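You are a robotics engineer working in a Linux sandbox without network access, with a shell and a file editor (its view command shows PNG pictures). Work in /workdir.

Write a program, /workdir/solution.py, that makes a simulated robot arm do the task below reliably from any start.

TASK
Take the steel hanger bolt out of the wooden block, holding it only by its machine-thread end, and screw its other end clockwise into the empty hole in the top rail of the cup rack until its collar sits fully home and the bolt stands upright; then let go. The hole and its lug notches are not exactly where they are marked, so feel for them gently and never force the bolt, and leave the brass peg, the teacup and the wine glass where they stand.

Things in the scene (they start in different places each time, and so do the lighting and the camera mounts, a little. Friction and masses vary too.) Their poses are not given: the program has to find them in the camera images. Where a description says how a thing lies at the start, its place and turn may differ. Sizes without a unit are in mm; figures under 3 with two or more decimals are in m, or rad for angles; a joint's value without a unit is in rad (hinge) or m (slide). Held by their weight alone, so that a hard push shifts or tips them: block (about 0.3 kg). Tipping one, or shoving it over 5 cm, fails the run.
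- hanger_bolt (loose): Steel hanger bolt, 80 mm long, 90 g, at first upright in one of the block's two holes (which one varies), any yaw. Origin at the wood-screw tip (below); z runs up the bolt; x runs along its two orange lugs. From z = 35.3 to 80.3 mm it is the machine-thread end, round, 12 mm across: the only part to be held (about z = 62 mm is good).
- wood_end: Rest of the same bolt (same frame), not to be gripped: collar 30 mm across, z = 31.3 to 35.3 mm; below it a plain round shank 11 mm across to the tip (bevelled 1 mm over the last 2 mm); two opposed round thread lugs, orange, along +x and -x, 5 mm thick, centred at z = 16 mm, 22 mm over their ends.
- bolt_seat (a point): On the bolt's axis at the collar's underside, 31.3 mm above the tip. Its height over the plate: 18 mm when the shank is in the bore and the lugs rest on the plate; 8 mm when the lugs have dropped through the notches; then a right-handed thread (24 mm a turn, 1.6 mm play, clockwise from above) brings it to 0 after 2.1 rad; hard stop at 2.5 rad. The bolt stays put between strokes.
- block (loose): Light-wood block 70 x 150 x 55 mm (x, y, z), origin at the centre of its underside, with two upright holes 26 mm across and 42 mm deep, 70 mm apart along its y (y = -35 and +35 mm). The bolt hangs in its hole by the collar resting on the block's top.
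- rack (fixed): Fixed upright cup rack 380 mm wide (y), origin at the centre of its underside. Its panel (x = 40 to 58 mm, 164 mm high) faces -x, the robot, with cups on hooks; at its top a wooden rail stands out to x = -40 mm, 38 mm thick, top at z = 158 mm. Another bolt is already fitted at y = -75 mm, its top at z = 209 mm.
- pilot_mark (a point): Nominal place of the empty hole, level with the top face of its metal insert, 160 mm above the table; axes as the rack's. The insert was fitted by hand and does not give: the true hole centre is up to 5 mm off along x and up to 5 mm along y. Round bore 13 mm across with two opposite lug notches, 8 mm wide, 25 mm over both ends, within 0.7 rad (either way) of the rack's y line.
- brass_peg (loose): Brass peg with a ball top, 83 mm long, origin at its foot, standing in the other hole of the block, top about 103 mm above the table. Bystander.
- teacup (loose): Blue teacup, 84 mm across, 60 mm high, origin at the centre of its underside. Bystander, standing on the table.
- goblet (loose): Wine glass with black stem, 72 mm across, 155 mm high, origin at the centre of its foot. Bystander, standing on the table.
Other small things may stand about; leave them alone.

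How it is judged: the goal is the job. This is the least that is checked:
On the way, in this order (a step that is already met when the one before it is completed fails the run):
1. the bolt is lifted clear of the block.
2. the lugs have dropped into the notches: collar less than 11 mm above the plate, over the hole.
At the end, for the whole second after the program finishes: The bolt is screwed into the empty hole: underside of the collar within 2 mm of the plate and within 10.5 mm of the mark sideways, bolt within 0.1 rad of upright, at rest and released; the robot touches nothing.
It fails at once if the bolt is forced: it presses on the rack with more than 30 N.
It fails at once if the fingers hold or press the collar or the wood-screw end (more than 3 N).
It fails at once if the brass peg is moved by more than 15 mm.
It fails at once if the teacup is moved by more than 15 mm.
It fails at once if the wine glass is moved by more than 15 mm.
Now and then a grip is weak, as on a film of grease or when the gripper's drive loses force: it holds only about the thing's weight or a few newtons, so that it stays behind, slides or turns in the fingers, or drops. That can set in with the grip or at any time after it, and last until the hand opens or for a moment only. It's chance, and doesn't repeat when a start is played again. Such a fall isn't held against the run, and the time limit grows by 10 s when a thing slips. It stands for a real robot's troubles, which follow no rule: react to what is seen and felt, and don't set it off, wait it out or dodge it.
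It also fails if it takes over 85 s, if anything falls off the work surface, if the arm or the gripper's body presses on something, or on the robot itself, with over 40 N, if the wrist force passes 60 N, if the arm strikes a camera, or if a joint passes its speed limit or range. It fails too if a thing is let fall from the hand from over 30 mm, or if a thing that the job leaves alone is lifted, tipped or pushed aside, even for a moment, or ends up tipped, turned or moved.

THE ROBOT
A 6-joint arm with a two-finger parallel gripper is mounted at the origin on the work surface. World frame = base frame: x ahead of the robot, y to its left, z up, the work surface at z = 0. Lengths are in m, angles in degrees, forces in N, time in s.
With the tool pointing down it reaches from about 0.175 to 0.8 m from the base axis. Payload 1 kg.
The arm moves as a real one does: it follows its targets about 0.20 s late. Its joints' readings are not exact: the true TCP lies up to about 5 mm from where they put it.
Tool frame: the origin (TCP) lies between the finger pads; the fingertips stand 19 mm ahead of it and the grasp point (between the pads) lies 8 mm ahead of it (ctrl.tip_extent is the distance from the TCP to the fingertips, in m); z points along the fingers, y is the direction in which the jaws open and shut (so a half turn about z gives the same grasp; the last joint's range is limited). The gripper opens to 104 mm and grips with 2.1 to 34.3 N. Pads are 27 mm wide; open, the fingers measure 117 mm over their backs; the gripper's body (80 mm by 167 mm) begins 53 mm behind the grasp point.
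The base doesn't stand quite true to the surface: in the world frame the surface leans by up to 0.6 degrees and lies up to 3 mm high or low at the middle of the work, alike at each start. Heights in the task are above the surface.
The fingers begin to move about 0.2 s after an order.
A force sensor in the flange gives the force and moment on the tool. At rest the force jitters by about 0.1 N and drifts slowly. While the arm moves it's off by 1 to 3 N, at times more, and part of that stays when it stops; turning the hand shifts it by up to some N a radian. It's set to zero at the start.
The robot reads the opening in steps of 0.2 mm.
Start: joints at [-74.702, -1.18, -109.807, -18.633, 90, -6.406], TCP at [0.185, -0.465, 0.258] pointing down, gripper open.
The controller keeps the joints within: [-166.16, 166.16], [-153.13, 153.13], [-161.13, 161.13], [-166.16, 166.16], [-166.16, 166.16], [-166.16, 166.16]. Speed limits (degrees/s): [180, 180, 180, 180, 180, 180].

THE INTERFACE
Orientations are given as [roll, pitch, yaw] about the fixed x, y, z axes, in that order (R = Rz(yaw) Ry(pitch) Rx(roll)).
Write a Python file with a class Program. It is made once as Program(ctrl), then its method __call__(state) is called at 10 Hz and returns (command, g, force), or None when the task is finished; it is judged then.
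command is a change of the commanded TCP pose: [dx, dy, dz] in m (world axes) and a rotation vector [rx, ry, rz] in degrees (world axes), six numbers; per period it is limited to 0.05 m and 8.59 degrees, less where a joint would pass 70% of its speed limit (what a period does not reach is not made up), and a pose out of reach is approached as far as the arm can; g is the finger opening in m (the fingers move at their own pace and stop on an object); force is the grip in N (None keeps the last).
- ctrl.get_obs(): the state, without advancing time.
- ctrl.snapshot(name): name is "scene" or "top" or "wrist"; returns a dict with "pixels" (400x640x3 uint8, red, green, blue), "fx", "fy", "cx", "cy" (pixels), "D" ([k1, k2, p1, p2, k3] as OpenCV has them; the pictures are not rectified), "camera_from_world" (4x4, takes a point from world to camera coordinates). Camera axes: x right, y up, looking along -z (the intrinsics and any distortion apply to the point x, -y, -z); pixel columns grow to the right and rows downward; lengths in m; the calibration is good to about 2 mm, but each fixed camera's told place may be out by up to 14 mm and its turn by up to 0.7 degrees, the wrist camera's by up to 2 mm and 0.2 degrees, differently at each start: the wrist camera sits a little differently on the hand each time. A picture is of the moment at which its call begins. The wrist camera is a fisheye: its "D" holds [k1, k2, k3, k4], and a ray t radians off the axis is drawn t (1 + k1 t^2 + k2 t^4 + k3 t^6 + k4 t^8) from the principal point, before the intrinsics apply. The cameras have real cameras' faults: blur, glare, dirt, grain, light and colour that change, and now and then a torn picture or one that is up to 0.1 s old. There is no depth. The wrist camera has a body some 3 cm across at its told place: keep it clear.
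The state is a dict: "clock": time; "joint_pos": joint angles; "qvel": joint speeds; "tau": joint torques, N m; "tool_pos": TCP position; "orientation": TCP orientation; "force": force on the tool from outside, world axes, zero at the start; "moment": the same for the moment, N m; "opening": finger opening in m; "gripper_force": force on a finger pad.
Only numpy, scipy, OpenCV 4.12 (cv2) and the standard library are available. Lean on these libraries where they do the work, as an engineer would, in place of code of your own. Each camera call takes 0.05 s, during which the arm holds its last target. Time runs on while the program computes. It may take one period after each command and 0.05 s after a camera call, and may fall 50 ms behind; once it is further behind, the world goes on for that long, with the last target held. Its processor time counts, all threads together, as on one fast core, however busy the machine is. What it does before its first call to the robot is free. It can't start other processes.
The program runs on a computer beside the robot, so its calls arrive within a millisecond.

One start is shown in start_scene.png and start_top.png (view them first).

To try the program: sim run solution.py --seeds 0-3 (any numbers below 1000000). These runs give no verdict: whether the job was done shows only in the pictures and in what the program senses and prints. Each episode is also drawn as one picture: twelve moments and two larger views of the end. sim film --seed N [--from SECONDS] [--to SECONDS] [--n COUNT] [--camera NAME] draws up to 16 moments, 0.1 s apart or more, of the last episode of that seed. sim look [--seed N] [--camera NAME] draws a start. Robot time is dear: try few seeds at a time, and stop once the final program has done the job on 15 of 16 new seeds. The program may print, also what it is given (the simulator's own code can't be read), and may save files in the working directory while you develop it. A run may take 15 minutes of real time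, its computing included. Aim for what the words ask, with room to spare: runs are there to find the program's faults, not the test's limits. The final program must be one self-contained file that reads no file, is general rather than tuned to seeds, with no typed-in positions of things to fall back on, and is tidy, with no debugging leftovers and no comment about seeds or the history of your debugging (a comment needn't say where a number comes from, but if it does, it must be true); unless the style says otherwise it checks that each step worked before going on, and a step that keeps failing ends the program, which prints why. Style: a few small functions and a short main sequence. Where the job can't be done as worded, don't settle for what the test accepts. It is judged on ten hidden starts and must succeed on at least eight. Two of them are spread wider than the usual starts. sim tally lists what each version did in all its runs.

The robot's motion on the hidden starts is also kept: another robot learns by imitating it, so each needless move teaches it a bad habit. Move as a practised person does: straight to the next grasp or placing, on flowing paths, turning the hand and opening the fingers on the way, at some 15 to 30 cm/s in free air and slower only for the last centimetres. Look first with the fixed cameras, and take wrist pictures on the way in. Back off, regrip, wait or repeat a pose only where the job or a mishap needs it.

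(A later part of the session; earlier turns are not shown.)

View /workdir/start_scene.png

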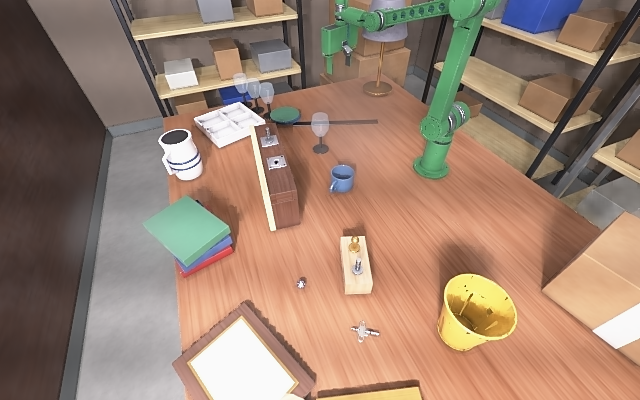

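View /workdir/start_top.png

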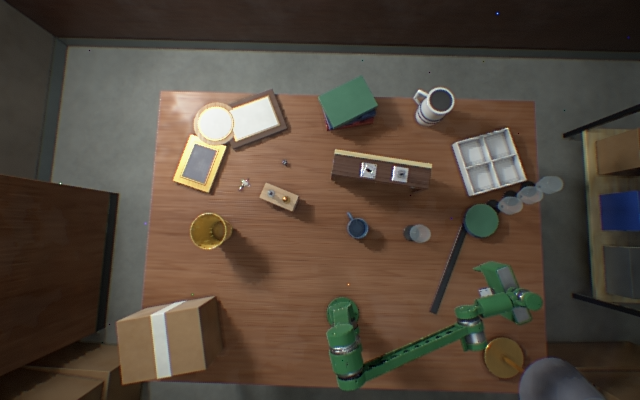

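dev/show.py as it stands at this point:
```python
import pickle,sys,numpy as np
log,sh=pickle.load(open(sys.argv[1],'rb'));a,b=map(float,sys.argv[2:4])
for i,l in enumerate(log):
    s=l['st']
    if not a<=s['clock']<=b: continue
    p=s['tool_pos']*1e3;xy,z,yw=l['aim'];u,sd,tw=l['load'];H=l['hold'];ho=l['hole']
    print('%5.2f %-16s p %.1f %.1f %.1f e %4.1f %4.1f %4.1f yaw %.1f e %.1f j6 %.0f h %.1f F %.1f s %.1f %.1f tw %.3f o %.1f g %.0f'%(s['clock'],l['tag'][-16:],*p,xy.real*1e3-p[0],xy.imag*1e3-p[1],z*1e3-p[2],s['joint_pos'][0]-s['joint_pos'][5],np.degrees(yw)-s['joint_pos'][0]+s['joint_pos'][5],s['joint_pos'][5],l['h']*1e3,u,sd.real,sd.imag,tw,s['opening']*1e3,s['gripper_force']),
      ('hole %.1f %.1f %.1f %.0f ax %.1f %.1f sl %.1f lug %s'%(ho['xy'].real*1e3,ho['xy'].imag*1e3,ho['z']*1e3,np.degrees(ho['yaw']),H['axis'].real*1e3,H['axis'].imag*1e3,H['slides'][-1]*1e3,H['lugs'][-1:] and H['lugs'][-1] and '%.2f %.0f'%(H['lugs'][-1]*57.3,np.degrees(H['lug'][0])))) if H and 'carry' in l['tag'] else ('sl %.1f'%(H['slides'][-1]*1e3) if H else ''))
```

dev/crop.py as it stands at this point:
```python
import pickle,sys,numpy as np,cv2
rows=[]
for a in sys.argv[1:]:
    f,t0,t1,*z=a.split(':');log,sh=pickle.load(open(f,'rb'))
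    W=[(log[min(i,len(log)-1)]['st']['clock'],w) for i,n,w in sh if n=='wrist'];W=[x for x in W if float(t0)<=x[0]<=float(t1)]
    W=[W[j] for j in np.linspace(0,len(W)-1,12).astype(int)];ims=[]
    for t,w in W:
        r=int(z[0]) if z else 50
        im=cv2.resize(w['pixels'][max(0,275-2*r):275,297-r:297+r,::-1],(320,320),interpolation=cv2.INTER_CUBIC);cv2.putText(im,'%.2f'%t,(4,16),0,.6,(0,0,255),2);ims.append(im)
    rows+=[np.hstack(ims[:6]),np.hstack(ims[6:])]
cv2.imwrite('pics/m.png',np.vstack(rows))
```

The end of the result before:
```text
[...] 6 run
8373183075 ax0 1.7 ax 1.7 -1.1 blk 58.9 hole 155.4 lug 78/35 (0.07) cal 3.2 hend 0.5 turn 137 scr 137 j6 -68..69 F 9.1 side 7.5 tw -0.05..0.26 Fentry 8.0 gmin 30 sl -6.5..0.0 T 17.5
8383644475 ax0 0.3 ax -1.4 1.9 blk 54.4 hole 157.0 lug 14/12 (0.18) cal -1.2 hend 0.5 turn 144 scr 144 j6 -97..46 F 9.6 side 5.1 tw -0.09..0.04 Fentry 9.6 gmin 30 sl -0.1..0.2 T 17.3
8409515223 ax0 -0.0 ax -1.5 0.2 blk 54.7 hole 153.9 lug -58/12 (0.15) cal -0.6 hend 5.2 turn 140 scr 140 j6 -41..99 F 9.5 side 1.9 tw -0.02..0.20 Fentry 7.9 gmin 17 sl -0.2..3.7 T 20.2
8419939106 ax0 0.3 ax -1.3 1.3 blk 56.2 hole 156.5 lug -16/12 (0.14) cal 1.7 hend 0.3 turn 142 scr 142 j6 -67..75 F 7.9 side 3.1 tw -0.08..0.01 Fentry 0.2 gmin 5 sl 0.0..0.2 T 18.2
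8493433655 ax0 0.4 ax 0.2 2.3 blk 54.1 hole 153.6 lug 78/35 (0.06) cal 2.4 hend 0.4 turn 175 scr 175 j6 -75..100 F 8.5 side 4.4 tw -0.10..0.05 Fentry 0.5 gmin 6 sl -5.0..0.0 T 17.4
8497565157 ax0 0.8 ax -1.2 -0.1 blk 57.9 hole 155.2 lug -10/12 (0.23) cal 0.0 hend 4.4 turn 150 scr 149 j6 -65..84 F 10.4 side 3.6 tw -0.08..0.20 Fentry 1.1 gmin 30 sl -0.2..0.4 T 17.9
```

```bash
cd /workdir; python3 dev/show.py data/r8373183075.pkl 5.6 12.2 | cut -c1-200|awk 'NR%2||NR>12&&NR<30'; echo;  python3 dev/show.py data/r8383644475.pkl 7.5 12| cut -c1-200|awk 'NR%2||NR<16'; echo;  python3 dev/show.py data/r8409515223.pkl 7.5 19| cut -c1-200|awk 'NR%2||NR<16'; 
```

```bash
cd /workdir; python3 dev/show.py data/r8497565157.pkl 9 12 | cut -c1-200; python3 dev/show.py data/r8497565157.pkl 14.3 16.7 | cut -c1-200;echo; python3 dev/show.py data/r8419939106.pkl 4.8 8.8 | cut -c1-130; python3 dev/show.py data/r8493433655.pkl 5 17 | awk '{for(i=1;i<NF;i++)if($i=="g"&&$(i+1)<29)print}'; python3 dev/crop.py data/r8373183075.pkl:4.3:9:40 data/r8383644475.pkl:4.3:9:40 data/r8409515223.pkl:4.3:9:40
```

View /workdir/pics/m.png

```text
 5.65 carry            p 358.4 290.5 175.3 e 10.0 -13.2 75.3 yaw 62.0 e -0.0 j6 -30 h -25.5 F 0.0 s 0.0 0.0 tw 0.000 o 11.2 g 30 hole 640.1 -64.7 160.0 99 ax 1.7 -1.1 sl -6.4 lug 0.08 78
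 5.95 carry            p 365.8 282.0 234.8 e 47.7 -62.0 42.2 yaw 61.7 e -5.3 j6 -31 h 34.1 F 0.0 s 0.0 0.0 tw 0.000 o 11.2 g 30 hole 640.1 -64.7 160.0 99 ax 1.7 -1.1 sl -6.6 lug 0.10 78
 6.20 carry            p 396.6 243.1 266.9 e 50.3 -65.5 10.1 yaw 57.5 e -1.1 j6 -33 h 66.2 F 0.0 s 0.0 0.0 tw 0.000 o 11.2 g 30 hole 640.1 -64.7 160.0 99 ax 1.7 -1.1 sl -6.6 lug 0.10 78
 6.45 carry            p 438.2 188.2 275.9 e 50.5 -63.7  1.2 yaw 56.3 e 0.1 j6 -40 h 75.1 F 0.0 s 0.0 0.0 tw 0.000 o 11.2 g 30 hole 640.1 -64.7 160.0 99 ax 1.7 -1.1 sl -6.4 lug 0.10 78
 6.65 carry            p 471.7 146.7 276.5 e 58.7 -75.2  0.6 yaw 56.5 e -0.1 j6 -46 h 75.7 F 0.0 s 0.0 0.0 tw 0.000 o 11.2 g 30 hole 640.1 -64.7 160.0 99 ax 1.7 -1.1 sl -6.5 lug 0.08 78
 6.90 carry            p 512.0 96.3 276.8 e 51.7 -67.3  0.2 yaw 56.5 e -0.1 j6 -52 h 76.1 F 0.0 s 0.0 0.0 tw 0.000 o 11.2 g 30 hole 640.1 -64.7 160.0 99 ax 1.7 -1.1 sl -6.5 lug 0.08 78
 7.15 carry            p 553.8 39.4 277.0 e 50.3 -61.5  0.1 yaw 56.2 e 0.2 j6 -58 h 76.2 F 0.0 s 0.0 0.0 tw 0.000 o 11.2 g 30 hole 640.1 -64.7 160.0 99 ax 1.7 -1.1 sl -6.5 lug 0.08 78
 7.25 carry            p 570.6 22.0 277.2 e 45.9 -60.0 -0.2 yaw 56.5 e -0.1 j6 -60 h 76.5 F 0.0 s 0.0 0.0 tw 0.000 o 11.2 g 30 hole 640.1 -64.7 160.0 99 ax 1.7 -1.1 sl -6.5 lug 0.08 78
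 7.35 carry            p 587.8 -1.2 277.3 e 38.8 -54.4 -11.3 yaw 56.5 e 0.9 j6 -62 h 80.3 F 0.0 s 0.0 0.0 tw 0.000 o 11.2 g 30 hole 633.5 -63.5 156.2 100 ax 1.7 -1.1 sl -6.6 lug 0.07 78
 7.50 carry            p 607.5 -29.2 276.8 e 24.2 -35.3 -21.3 yaw 56.3 e 1.0 j6 -64 h 80.1 F 0.0 s 0.0 0.0 tw 0.000 o 11.2 g 30 hole 633.6 -63.7 156.0 100 ax 1.7 -1.1 sl -6.6 lug 0.07 78
 7.65 carry            p 619.9 -47.6 269.6 e 11.9 -17.2 -19.2 yaw 57.0 e 0.4 j6 -67 h 72.6 F 0.0 s 0.0 0.0 tw 0.000 o 11.2 g 30 hole 633.7 -63.9 156.2 100 ax 1.7 -1.1 sl -6.6 lug 0.07 78
 7.80 carry            p 627.5 -60.3 259.6 e  4.4 -4.5 -15.2 yaw 57.2 e 0.2 j6 -68 h 63.1 F 0.0 s 0.0 0.0 tw 0.000 o 11.2 g 30 hole 633.8 -64.0 155.7 100 ax 1.7 -1.1 sl -6.6 lug 0.07 78
 7.95 carry            p 631.1 -63.3 253.4 e  0.8 -1.6 -15.1 yaw 57.3 e 0.0 j6 -68 h 57.0 F 0.4 s -0.1 0.0 tw 0.027 o 11.2 g 30 hole 633.8 -64.0 155.7 100 ax 1.7 -1.1 sl -6.6 lug 0.07 78
 8.10 carry            p 632.4 -63.3 248.1 e -0.5 -1.8 -15.7 yaw 57.4 e -0.1 j6 -68 h 52.0 F 0.6 s -0.1 -0.0 tw 0.004 o 11.2 g 30 hole 633.8 -64.2 155.4 100 ax 1.7 -1.1 sl -6.6 lug 0.07 78
 8.25 carry            p 632.4 -61.6 241.3 e -0.5 -3.5 -8.8 yaw 57.6 e -0.3 j6 -68 h 45.1 F -1.4 s 0.1 0.8 tw 0.036 o 11.2 g 30 hole 633.7 -64.2 155.4 100 ax 1.7 -1.1 sl -6.6 lug 0.07 78
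 8.40 carry            p 632.0 -63.1 235.0 e -0.1 -2.0 -2.6 yaw 57.5 e -0.1 j6 -68 h 38.9 F -0.1 s 0.0 -0.0 tw 0.004 o 11.2 g 30 hole 633.7 -64.2 155.4 100 ax 1.7 -1.1 sl -6.6 lug 0.07 78
 8.55 find_bore.sink   p 631.9 -64.0 232.8 e -0.0 -1.1 -3.3 yaw 57.4 e -0.1 j6 -68 h 37.0 F 0.0 s 0.0 0.0 tw 0.000 o 11.2 g 30 sl -6.6
 8.70 find_bore.sink   p 631.9 -64.5 232.2 e -0.0 -0.6 -3.3 yaw 57.4 e -0.0 j6 -68 h 36.5 F 0.3 s -0.1 0.0 tw 0.006 o 11.2 g 30 sl -6.6
 8.80 find_bore.sink   p 631.9 -64.6 231.0 e -0.0 -0.5 -3.3 yaw 57.4 e -0.0 j6 -68 h 35.2 F 0.4 s -0.2 0.0 tw -0.026 o 11.2 g 30 sl -6.6
 8.90 find_bore.sink   p 632.3 -64.7 230.9 e -0.5 -0.4 -3.3 yaw 57.4 e -0.0 j6 -68 h 35.1 F 2.7 s -0.5 0.1 tw -0.015 o 11.2 g 30 sl -6.6
 9.00 find_bore        p 632.7 -64.8 230.7 e -0.6 -0.1 -2.0 yaw 57.2 e 0.2 j6 -68 h 34.9 F 4.6 s -1.0 0.3 tw 0.005 o 11.2 g 30 sl -6.6
 9.10 find_bore        p 632.9 -64.8 230.6 e -1.0  0.3 -2.0 yaw 57.2 e 0.1 j6 -68 h 34.8 F 5.8 s -1.2 0.4 tw 0.002 o 11.2 g 30 sl -6.6
 9.20 find_bore        p 632.9 -64.8 230.5 e -1.6  0.3 -2.0 yaw 57.2 e 0.1 j6 -68 h 34.7 F 5.7 s -1.2 0.4 tw 0.003 o 11.2 g 30 sl -6.6
 9.40 find_bore        p 632.9 -64.8 230.5 e -2.0 -1.2 -1.8 yaw 57.2 e 0.1 j6 -68 h 34.7 F 6.5 s -1.1 0.4 tw 0.007 o 11.2 g 30 sl -6.6
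 9.60 find_bore        p 632.7 -65.0 230.5 e -0.4 -1.7 -1.6 yaw 57.2 e 0.1 j6 -68 h 34.7 F 7.4 s -0.9 0.6 tw 0.021 o 11.2 g 30 sl -6.6
 9.80 find_bore        p 632.7 -65.4 230.5 e  1.1 -0.5 -1.7 yaw 57.3 e 0.1 j6 -68 h 34.7 F 6.9 s -1.1 1.1 tw -0.002 o 11.2 g 30 sl -6.6
10.00 find_bore        p 633.6 -65.7 230.3 e  0.4  1.4 -2.0 yaw 57.3 e 0.1 j6 -68 h 34.6 F 5.9 s -1.2 0.7 tw -0.011 o 11.2 g 30 sl -6.6
10.20 find_bore        p 634.2 -65.7 229.8 e -1.0  2.8 -1.8 yaw 57.2 e 0.2 j6 -68 h 34.0 F 6.6 s -0.5 0.1 tw -0.008 o 11.2 g 30 sl -6.6
10.40 find_bore        p 634.2 -65.3 229.8 e -2.5  2.9 -2.0 yaw 57.2 e 0.2 j6 -68 h 34.0 F 5.9 s -0.6 -0.2 tw -0.037 o 11.2 g 30 sl -6.6
10.60 find_bore        p 633.8 -65.0 229.6 e -3.7  2.3 -1.8 yaw 57.2 e 0.2 j6 -68 h 33.8 F 6.8 s 0.3 -0.6 tw -0.025 o 11.2 g 30 sl -6.6
10.80 find_bore        p 632.7 -65.2 229.7 e -3.8  1.4 -2.0 yaw 57.4 e -0.0 j6 -68 h 33.9 F 5.6 s 2.1 -0.6 tw -0.017 o 11.2 g 30 sl -6.6
11.00 find_bore        p 631.7 -65.3 229.8 e -3.2 -0.1 -2.0 yaw 57.3 e 0.0 j6 -68 h 34.1 F 5.3 s 3.8 -0.8 tw -0.013 o 11.2 g 30 sl -6.6
11.20 find_bore.sink   p 630.3 -64.9 228.7 e -1.2 -1.3 -3.3 yaw 57.3 e 0.0 j6 -68 h 32.9 F 3.6 s 6.1 -0.3 tw 0.022 o 11.2 g 30 sl -6.6
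11.40 find_bore.sink   p 630.5 -63.8 228.7 e -0.4 -2.5 -3.3 yaw 57.6 e -0.2 j6 -68 h 32.9 F 4.9 s 5.2 -0.2 tw 0.016 o 11.2 g 30 sl -6.6
11.60 find_bore        p 630.9 -63.9 228.4 e -0.1 -3.2 -1.5 yaw 57.5 e -0.2 j6 -68 h 32.6 F 7.6 s 4.2 0.4 tw 0.002 o 11.2 g 30 sl -6.6
11.80 find_bore        p 631.3 -64.1 228.3 e  0.6 -4.2 -1.5 yaw 57.5 e -0.2 j6 -68 h 32.5 F 7.6 s 3.3 0.7 tw -0.002 o 11.2 g 30 sl -6.6
12.00 find_bore        p 631.7 -64.5 228.2 e  1.6 -4.5 -1.5 yaw 57.3 e 0.1 j6 -68 h 32.4 F 7.7 s 2.5 1.5 tw -0.035 o 11.2 g 30 sl -6.6
12.20 find_bore.sink   p 631.5 -65.1 223.7 e  2.8 -3.7 -3.0 yaw 57.6 e -0.2 j6 -69 h 27.9 F 0.9 s 6.0 1.3 tw -0.031 o 11.2 g 30 sl -6.6

 7.57 carry            p 526.5 4.6 258.3 e  1.0 -5.0 -5.2 yaw 91.3 e -1.4 j6 -97 h 58.7 F 0.0 s 0.0 0.0 tw 0.000 o 11.2 g 30 hole 525.5 -1.8 158.8 91 ax -1.4 1.9 sl 0.2 lug 0.18 14
 7.72 carry            p 526.9 4.0 255.1 e  0.6 -4.7 -8.0 yaw 91.4 e -0.2 j6 -97 h 55.9 F 0.0 s 0.0 0.0 tw 0.000 o 11.2 g 30 hole 525.6 -2.1 158.4 93 ax -1.4 1.9 sl 0.2 lug 0.18 14
 7.87 carry            p 527.2 2.9 253.2 e  0.5 -3.5 -12.1 yaw 90.6 e 0.6 j6 -96 h 54.0 F 0.2 s -0.1 0.0 tw 0.027 o 11.2 g 30 hole 525.8 -2.1 158.4 94 ax -1.4 1.9 sl 0.2 lug 0.18 14
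 8.02 carry            p 527.2 1.6 248.7 e  0.5 -2.3 -13.2 yaw 90.7 e 0.4 j6 -97 h 49.5 F 0.4 s -0.1 -0.0 tw 0.017 o 11.2 g 30 hole 525.8 -2.1 158.4 93 ax -1.4 1.9 sl 0.2 lug 0.18 14
 8.17 carry            p 527.3 0.9 243.0 e  0.4 -1.7 -8.1 yaw 90.9 e 0.2 j6 -97 h 44.4 F 0.2 s -0.1 0.0 tw 0.038 o 11.2 g 30 hole 525.8 -2.3 157.7 92 ax -1.4 1.9 sl 0.2 lug 0.18 14
 8.32 carry            p 527.3 0.6 237.4 e  0.4 -1.6 -3.4 yaw 91.0 e 0.2 j6 -97 h 39.7 F -0.1 s -0.2 -0.0 tw 0.014 o 11.2 g 30 hole 525.7 -2.4 157.0 93 ax -1.4 1.9 sl 0.2 lug 0.18 14
 8.47 find_bore.sink   p 527.3 0.5 235.0 e  0.3 -1.4 -3.3 yaw 91.0 e 0.2 j6 -97 h 37.0 F 0.0 s 0.0 0.0 tw 0.000 o 11.2 g 30 sl 0.2
 8.62 find_bore.sink   p 527.4 0.3 233.9 e  0.3 -1.3 -3.3 yaw 91.0 e 0.2 j6 -97 h 35.8 F 0.6 s 0.0 -0.0 tw 0.012 o 11.2 g 30 sl 0.2
 8.72 find_bore.sink   p 527.4 0.3 232.7 e  0.3 -1.2 -3.3 yaw 91.0 e 0.2 j6 -97 h 34.6 F 0.0 s 0.0 -0.0 tw 0.010 o 11.2 g 30 sl 0.2
 8.82 find_bore.sink   p 527.3 0.2 231.2 e  0.3 -1.2 -3.3 yaw 91.0 e 0.2 j6 -97 h 33.1 F -0.2 s 0.0 0.0 tw 0.008 o 11.2 g 30 sl 0.2
 8.92 find_bore.sink   p 527.3 0.2 229.9 e  0.3 -1.2 -3.3 yaw 91.0 e 0.2 j6 -97 h 31.8 F -0.1 s 0.1 0.0 tw 0.014 o 11.2 g 30 sl 0.2
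 9.02 find_bore.sink   p 527.3 0.2 228.5 e  0.3 -1.2 -3.3 yaw 91.0 e 0.2 j6 -97 h 30.5 F -0.2 s 0.1 0.1 tw 0.025 o 11.2 g 30 sl 0.2
 9.12 find_bore.sink   p 527.7 0.2 227.8 e -0.0 -1.2 -3.3 yaw 91.0 e 0.2 j6 -97 h 29.7 F 1.7 s -0.4 0.0 tw 0.030 o 11.2 g 30 sl 0.2
 9.22 find_bore.sink   p 528.2 0.1 227.6 e -0.6 -1.1 -3.3 yaw 91.0 e 0.2 j6 -97 h 29.5 F 4.0 s -0.8 0.1 tw 0.020 o 11.2 g 30 sl 0.2
 9.32 find_bore        p 528.5 0.0 227.3 e -0.7 -0.8 -1.8 yaw 91.0 e 0.2 j6 -97 h 29.3 F 6.8 s -1.9 0.2 tw 0.014 o 11.2 g 30 sl 0.2
 9.52 find_bore        p 528.7 -0.0 227.2 e -1.6 -0.4 -1.7 yaw 91.0 e 0.2 j6 -97 h 29.1 F 7.1 s -2.3 0.2 tw 0.001 o 11.2 g 30 sl 0.2
 9.72 find_bore        p 528.6 -0.0 227.2 e -1.9 -1.9 -1.5 yaw 91.0 e 0.2 j6 -97 h 29.1 F 7.6 s -2.2 0.2 tw 0.007 o 11.2 g 30 sl 0.2
 9.92 find_bore        p 528.4 -0.2 227.1 e -0.2 -2.4 -1.7 yaw 91.0 e 0.2 j6 -97 h 29.1 F 7.1 s -1.5 0.4 tw 0.007 o 11.2 g 30 sl 0.2
10.12 find_bore        p 528.4 -0.7 227.1 e  1.2 -1.1 -1.5 yaw 91.1 e 0.1 j6 -97 h 29.0 F 7.6 s -1.6 0.9 tw 0.014 o 11.2 g 30 sl 0.2
10.32 find_bore        p 529.1 -0.8 226.9 e  0.7  0.7 -1.1 yaw 91.2 e -0.0 j6 -97 h 28.9 F 8.8 s -3.9 0.9 tw 0.015 o 11.2 g 30 sl 0.2
10.52 find_bore        p 529.5 -0.5 226.9 e -0.6  1.7 -0.9 yaw 91.1 e 0.0 j6 -97 h 28.9 F 9.5 s -4.9 0.5 tw 0.025 o 11.2 g 30 sl 0.2
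10.72 find_bore        p 529.5 -0.0 226.9 e -2.0  1.8 -0.9 yaw 91.1 e 0.0 j6 -97 h 28.9 F 9.6 s -4.5 -0.0 tw 0.011 o 11.2 g 30 sl 0.2
10.92 find_bore        p 529.0 0.2 227.0 e -3.1  1.2 -1.6 yaw 91.1 e 0.1 j6 -97 h 29.0 F 7.4 s -2.8 -0.1 tw 0.021 o 11.2 g 30 sl 0.2
11.12 find_bore        p 528.1 0.5 227.1 e -3.3 -0.2 -2.0 yaw 90.9 e 0.3 j6 -97 h 29.1 F 6.1 s -0.3 -0.1 tw 0.012 o 11.2 g 30 sl 0.2
11.32 find_bore        p 527.2 0.5 227.1 e -2.9 -1.8 -2.0 yaw 90.8 e 0.3 j6 -97 h 29.1 F 5.4 s 1.3 -0.2 tw 0.011 o 11.2 g 30 sl 0.2
11.52 find_bore.sink   p 525.6 -0.1 225.5 e -1.1 -2.0 -3.3 yaw 90.9 e 0.3 j6 -97 h 27.4 F 3.6 s 1.7 -0.2 tw -0.001 o 11.2 g 30 sl 0.2
11.72 find_bore.sink   p 524.4 -1.3 223.2 e  0.7 -0.8 -3.3 yaw 91.1 e 0.1 j6 -97 h 25.2 F 0.5 s 5.1 -0.5 tw 0.034 o 11.2 g 30 sl 0.2
11.92 find_bore.sink   p 524.6 -1.9 221.1 e  1.5 -0.3 -3.3 yaw 91.0 e 0.1 j6 -97 h 23.1 F 0.7 s 4.7 -0.3 tw 0.019 o 11.2 g 30 sl 0.2

 7.53 carry            p 579.3 -165.2 267.0 e  5.0 -19.2 -17.9 yaw 13.4 e 4.8 j6 -35 h 71.2 F 0.0 s 0.0 0.0 tw 0.000 o 11.2 g 30 hole 582.9 -184.7 155.0 128 ax -1.5 0.2 sl 3.7 lug 0.15 -58
 7.67 carry            p 581.2 -180.0 258.2 e  2.9 -4.6 -15.0 yaw 16.6 e 1.6 j6 -39 h 63.6 F 0.0 s 0.0 0.0 tw 0.000 o 11.2 g 30 hole 582.7 -184.9 153.8 128 ax -1.5 0.2 sl 3.7 lug 0.15 -58
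 7.83 carry            p 583.6 -184.6 253.2 e  0.5 -0.1 -16.1 yaw 17.8 e 0.5 j6 -41 h 58.7 F -0.6 s 0.1 0.1 tw 0.010 o 11.2 g 30 hole 582.7 -184.9 153.8 128 ax -1.5 0.2 sl 3.7 lug 0.15 -58
 7.97 carry            p 584.3 -184.1 246.5 e -0.2 -0.5 -15.4 yaw 18.2 e 0.1 j6 -41 h 51.7 F 0.2 s -0.0 0.1 tw -0.004 o 11.2 g 30 hole 582.6 -184.8 154.0 128 ax -1.5 0.2 sl 3.7 lug 0.15 -58
 8.12 carry            p 584.8 -182.3 239.8 e -0.7 -2.3 -8.7 yaw 18.4 e -0.2 j6 -41 h 45.0 F 0.2 s -0.0 0.2 tw 0.018 o 11.2 g 30 hole 582.5 -184.8 154.0 128 ax -1.5 0.2 sl 3.7 lug 0.15 -58
 8.28 carry            p 584.4 -182.8 233.7 e -0.4 -1.9 -2.7 yaw 18.4 e -0.1 j6 -41 h 39.0 F -0.6 s 0.0 0.3 tw -0.013 o 11.2 g 30 hole 582.5 -185.0 153.9 128 ax -1.5 0.2 sl 3.7 lug 0.15 -58
 8.43 find_bore.sink   p 584.2 -183.3 231.4 e -0.3 -1.4 -3.3 yaw 18.3 e -0.1 j6 -41 h 37.3 F 0.0 s 0.0 0.0 tw 0.000 o 11.2 g 30 sl 3.7
 8.57 find_bore.sink   p 584.1 -183.9 230.8 e -0.1 -0.8 -3.3 yaw 18.3 e -0.0 j6 -41 h 36.7 F 0.3 s -0.1 0.0 tw 0.001 o 11.2 g 30 sl 3.7
 8.68 find_bore.sink   p 584.3 -184.2 230.0 e -0.3 -0.5 -3.3 yaw 18.3 e -0.0 j6 -41 h 35.9 F 1.8 s -0.3 0.1 tw -0.019 o 11.2 g 30 sl 3.7
 8.78 find_bore.sink   p 584.6 -184.6 229.9 e -0.7 -0.2 -3.3 yaw 18.3 e -0.0 j6 -41 h 35.8 F 4.2 s -0.7 0.2 tw -0.003 o 11.2 g 30 sl 3.7
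 8.88 find_bore        p 584.9 -184.8 229.8 e -0.8  0.2 -2.0 yaw 18.2 e -0.0 j6 -41 h 35.7 F 5.9 s -1.0 0.3 tw -0.011 o 11.2 g 30 sl 3.7
 8.97 find_bore        p 585.1 -184.8 229.7 e -1.1  0.7 -1.7 yaw 18.2 e -0.0 j6 -41 h 35.7 F 7.0 s -1.2 0.5 tw -0.009 o 11.2 g 30 sl 3.7
 9.07 find_bore        p 585.1 -184.8 229.7 e -1.7  0.7 -1.7 yaw 18.2 e -0.0 j6 -41 h 35.7 F 6.9 s -1.2 0.4 tw -0.017 o 11.2 g 30 sl 3.7
 9.18 find_bore        p 585.0 -184.8 229.7 e -2.2  0.1 -1.6 yaw 18.2 e -0.0 j6 -41 h 35.7 F 7.4 s -1.3 0.4 tw -0.007 o 11.2 g 30 sl 3.7
 9.28 find_bore        p 585.0 -184.8 229.7 e -2.0 -0.8 -1.5 yaw 18.2 e -0.0 j6 -41 h 35.6 F 7.6 s -1.1 0.4 tw -0.008 o 11.2 g 30 sl 3.7
 9.47 find_bore        p 584.7 -185.1 229.7 e -0.3 -1.3 -1.5 yaw 18.3 e -0.0 j6 -41 h 35.6 F 7.8 s -1.0 0.9 tw -0.011 o 11.2 g 30 sl 3.7
 9.68 find_bore        p 584.7 -185.4 229.7 e  1.1 -0.1 -1.5 yaw 18.3 e -0.0 j6 -41 h 35.6 F 7.7 s -0.7 0.9 tw 0.020 o 11.2 g 30 sl 3.7
 9.88 find_bore        p 585.6 -186.0 229.7 e  0.5  2.0 -1.5 yaw 18.2 e -0.0 j6 -41 h 35.7 F 7.7 s -1.2 0.6 tw -0.004 o 11.2 g 30 sl 3.7
10.07 find_bore        p 585.9 -185.8 229.8 e -0.6  3.3 -1.7 yaw 18.2 e 0.0 j6 -41 h 35.7 F 7.1 s -1.3 0.5 tw -0.008 o 11.2 g 30 sl 3.7
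10.28 find_bore        p 586.0 -185.6 229.8 e -2.2  3.6 -1.5 yaw 18.1 e 0.1 j6 -41 h 35.7 F 7.7 s -1.3 0.2 tw -0.013 o 11.2 g 30 sl 3.7
10.47 find_bore        p 585.1 -185.5 229.7 e -2.8  3.2 -1.9 yaw 18.1 e 0.2 j6 -41 h 35.6 F 6.3 s 0.2 -0.3 tw -0.004 o 11.2 g 30 sl 3.7
10.68 find_bore        p 583.8 -185.4 229.5 e -2.7  2.0 -2.0 yaw 17.7 e 0.5 j6 -41 h 35.4 F 5.9 s 0.7 -0.4 tw -0.013 o 11.2 g 30 sl 3.7
10.88 find_bore.sink   p 580.4 -184.0 224.6 e  0.7  0.5 -2.9 yaw 18.0 e 0.3 j6 -41 h 30.5 F 0.9 s 1.0 -0.6 tw -0.012 o 11.2 g 30 sl 3.7
11.07 find_bore.sink   p 580.3 -184.2 223.2 e  0.8  0.7 -3.3 yaw 18.0 e 0.2 j6 -41 h 29.1 F 0.5 s 0.7 -0.3 tw 0.002 o 11.2 g 30 sl 3.7
11.28 find_bore.sink   p 580.5 -184.0 220.6 e  0.7  0.5 -3.3 yaw 18.1 e 0.1 j6 -41 h 26.6 F 1.4 s 0.6 -0.3 tw -0.007 o 11.2 g 30 sl 3.7
11.47 find_bore.sink   p 580.7 -183.8 218.2 e  0.4  0.3 -3.3 yaw 18.2 e 0.0 j6 -41 h 24.1 F 1.0 s 0.5 -0.8 tw 0.001 o 11.2 g 30 sl 3.7
11.68 find_bore.sink   p 580.9 -183.7 215.7 e  0.3  0.1 -3.3 yaw 18.2 e 0.0 j6 -41 h 21.6 F 0.5 s 0.6 -1.2 tw -0.007 o 11.2 g 30 sl 3.7
11.88 find_bore.sink   p 581.0 -183.6 213.3 e  0.3 -0.1 -3.3 yaw 18.2 e 0.0 j6 -41 h 19.2 F 0.7 s 0.6 -1.5 tw 0.016 o 11.2 g 30 sl 3.7
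12.07 find_bore.sink   p 581.1 -183.6 210.8 e  0.2 -0.4 -3.3 yaw 18.2 e 0.0 j6 -41 h 16.7 F 0.5 s 0.7 -1.6 tw 0.003 o 11.2 g 30 sl 3.7
12.28 find_bore.sink   p 581.2 -183.6 208.2 e  0.2 -0.6 -3.3 yaw 18.2 e -0.0 j6 -41 h 14.2 F 0.8 s 0.6 -1.8 tw 0.005 o 11.2 g 30 sl 3.7
12.47 find_bore.sink   p 581.9 -183.7 207.0 e -0.5 -0.6 -3.3 yaw 18.5 e -0.3 j6 -41 h 12.9 F 5.2 s -1.0 -0.9 tw 0.003 o 11.2 g 30 sl 3.7
12.68 screw.turn       p 582.6 -183.8 206.8 e -1.4 -0.7 -2.4 yaw 18.2 e -6.0 j6 -41 h 12.7 F 7.9 s -1.3 -0.3 tw -0.012 o 11.2 g 30 sl 3.7
12.88 screw.turn       p 582.7 -183.9 206.7 e -1.5 -0.9 -2.5 yaw 14.8 e -8.5 j6 -38 h 12.7 F 7.7 s -1.1 -0.7 tw 0.007 o 11.2 g 30 sl 3.7
13.07 screw.turn       p 582.6 -183.9 206.6 e -1.5 -1.1 -2.7 yaw 8.9 e -8.7 j6 -32 h 12.5 F 7.1 s -0.9 -0.8 tw 0.001 o 11.2 g 30 sl 3.7
13.28 screw.turn       p 582.5 -183.8 206.4 e -1.6 -1.4 -2.8 yaw 3.0 e -8.8 j6 -26 h 12.3 F 6.6 s -1.0 -0.8 tw 0.014 o 11.2 g 30 sl 3.7
13.47 screw.turn       p 582.4 -183.9 206.1 e -1.7 -1.5 -2.8 yaw -3.0 e -8.8 j6 -20 h 12.0 F 6.6 s -1.0 -0.8 tw 0.008 o 11.2 g 30 sl 3.7
13.68 screw.turn       p 582.3 -184.0 205.7 e -1.7 -1.6 -3.0 yaw -9.0 e -8.8 j6 -14 h 11.6 F 6.0 s -0.8 -0.7 tw 0.005 o 11.2 g 30 sl 3.7
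13.88 screw.turn       p 582.3 -184.1 205.3 e -1.7 -1.7 -2.8 yaw -14.9 e -8.8 j6 -8 h 11.2 F 6.6 s -0.8 -0.6 tw 0.001 o 11.2 g 30 sl 3.7
14.07 screw.turn       p 582.2 -184.2 204.9 e -1.7 -1.8 -2.8 yaw -20.9 e -8.8 j6 -2 h 10.8 F 6.7 s -0.6 -0.6 tw 0.005 o 11.2 g 30 sl 3.7
14.28 screw.turn       p 582.1 -184.2 204.5 e -1.8 -1.8 -3.0 yaw -26.9 e -8.8 j6 4 h 10.5 F 5.9 s -0.4 -0.5 tw 0.022 o 11.2 g 30 sl 3.7
14.47 screw.turn       p 582.1 -184.3 204.1 e -1.9 -1.8 -3.0 yaw -32.9 e -8.8 j6 10 h 10.0 F 6.1 s -0.4 -0.5 tw 0.021 o 11.2 g 30 sl 3.7
14.68 screw.turn       p 582.1 -184.4 203.7 e -1.9 -1.9 -2.8 yaw -38.9 e -8.8 j6 16 h 9.6 F 6.7 s -0.3 -0.4 tw 0.026 o 11.2 g 30 sl 3.7
14.88 screw.turn       p 582.0 -184.4 203.3 e -2.0 -1.9 -2.6 yaw -44.9 e -8.8 j6 22 h 9.3 F 7.4 s -0.0 -0.4 tw 0.009 o 11.2 g 30 sl 3.7
15.07 screw.turn       p 581.8 -184.4 202.9 e -2.0 -2.0 -3.0 yaw -50.9 e -8.8 j6 28 h 8.9 F 5.1 s 0.2 -0.5 tw 0.024 o 11.2 g 30 sl 3.7
15.28 screw.turn       p 581.8 -184.5 202.5 e -2.1 -2.0 -3.0 yaw -56.9 e -8.8 j6 34 h 8.5 F 5.3 s 0.2 -0.5 tw 0.016 o 11.2 g 30 sl 3.7
15.47 screw.turn       p 581.7 -184.5 202.1 e -2.2 -2.0 -3.0 yaw -62.9 e -8.8 j6 40 h 8.0 F 5.5 s 0.4 -0.5 tw 0.019 o 11.2 g 30 sl 3.7
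15.68 screw.turn       p 581.6 -184.6 201.8 e -2.2 -1.9 -2.9 yaw -68.9 e -8.8 j6 46 h 7.7 F 6.2 s 0.5 -0.5 tw 0.031 o 11.2 g 30 sl 3.7
15.88 screw.turn       p 581.4 -184.6 201.3 e -2.2 -1.9 -3.0 yaw -74.9 e -8.8 j6 52 h 7.3 F 5.8 s 0.6 -0.6 tw 0.023 o 11.2 g 30 sl 3.7
16.07 screw.turn       p 581.3 -184.7 201.0 e -2.2 -1.8 -3.0 yaw -80.9 e -8.8 j6 58 h 6.9 F 6.2 s 0.5 -0.6 tw 0.019 o 11.2 g 30 sl 3.7
16.27 screw.turn       p 581.1 -184.7 200.5 e -2.1 -1.7 -2.8 yaw -86.9 e -8.8 j6 64 h 6.5 F 6.7 s 0.5 -0.6 tw 0.023 o 11.2 g 30 sl 3.7
16.48 screw.turn       p 580.9 -184.8 200.2 e -2.1 -1.7 -3.0 yaw -92.9 e -8.8 j6 70 h 6.1 F 5.7 s 0.4 -0.8 tw 0.030 o 11.2 g 30 sl 3.7
16.68 screw.turn       p 580.8 -184.8 199.7 e -2.1 -1.6 -2.9 yaw -98.9 e -8.8 j6 76 h 5.7 F 6.3 s 0.3 -0.7 tw 0.007 o 11.2 g 30 sl 3.7
16.88 screw.turn       p 580.6 -185.0 199.5 e -2.1 -1.3 -2.9 yaw -104.8 e -8.9 j6 82 h 5.5 F 6.2 s -0.5 -0.8 tw 0.014 o 11.2 g 30 sl 3.7
17.07 screw.turn       p 580.5 -185.0 199.4 e -2.2 -1.2 -2.6 yaw -110.7 e -9.1 j6 88 h 5.3 F 7.4 s -1.0 -0.3 tw 0.025 o 11.2 g 30 sl 3.7
17.27 screw.turn       p 580.5 -185.1 199.3 e -2.3 -1.0 -2.2 yaw -116.7 e -9.1 j6 94 h 5.3 F 8.6 s -1.1 -0.3 tw 0.038 o 11.2 g 30 sl 3.7
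17.48 screw.turn       p 580.3 -185.4 199.3 e -2.4 -0.7 -1.9 yaw -122.6 e -9.1 j6 100 h 5.2 F 9.5 s -1.3 -0.6 tw 0.101 o 11.2 g 30 sl 3.7
17.68 screw            p 580.1 -185.5 199.2 e -2.1 -0.9 -2.1 yaw -127.9 e 12.2 j6 105 h 5.1 F 9.0 s -1.1 -0.8 tw 0.199 o 11.2 g 30 sl 3.7
17.88 screw.sink       p 580.3 -185.5 199.3 e -2.2 -1.0 -2.9 yaw -121.8 e 6.0 j6 99 h 5.2 F 7.5 s -0.1 -0.5 tw 0.015 o 11.2 g 30 sl 3.7
18.07 screw.sink       p 580.5 -185.3 199.3 e -2.4 -1.1 -2.8 yaw -116.9 e 1.1 j6 94 h 5.3 F 7.6 s 0.2 -0.3 tw -0.006 o 11.2 g 30 sl 3.7
18.27 screw.turn       p 580.5 -185.3 199.3 e -2.5 -1.0 -2.4 yaw -116.1 e -5.6 j6 93 h 5.3 F 7.9 s 0.2 -0.3 tw 0.013 o 11.2 g 30 sl 3.7
18.48 screw.turn       p 580.4 -185.4 199.3 e -2.5 -0.8 -2.5 yaw -119.2 e -8.6 j6 96 h 5.2 F 7.6 s -0.8 -0.3 tw 0.042 o 11.2 g 30 sl 3.7
18.68 let_go           p 580.3 -185.5 199.2 e  0.0  0.0  0.0 yaw -124.7 e -0.0 j6 102 h 5.1 F 8.5 s -1.0 -0.6 tw 0.135 o 11.2 g 30 sl 3.7
18.88 let_go.set_jaws  p 580.1 -185.5 199.3 e  0.2  0.0 -0.0 yaw -126.7 e 2.0 j6 104 h 5.2 F 5.8 s 1.0 -1.5 tw 0.119 o 11.2 g 30 sl 3.7
```

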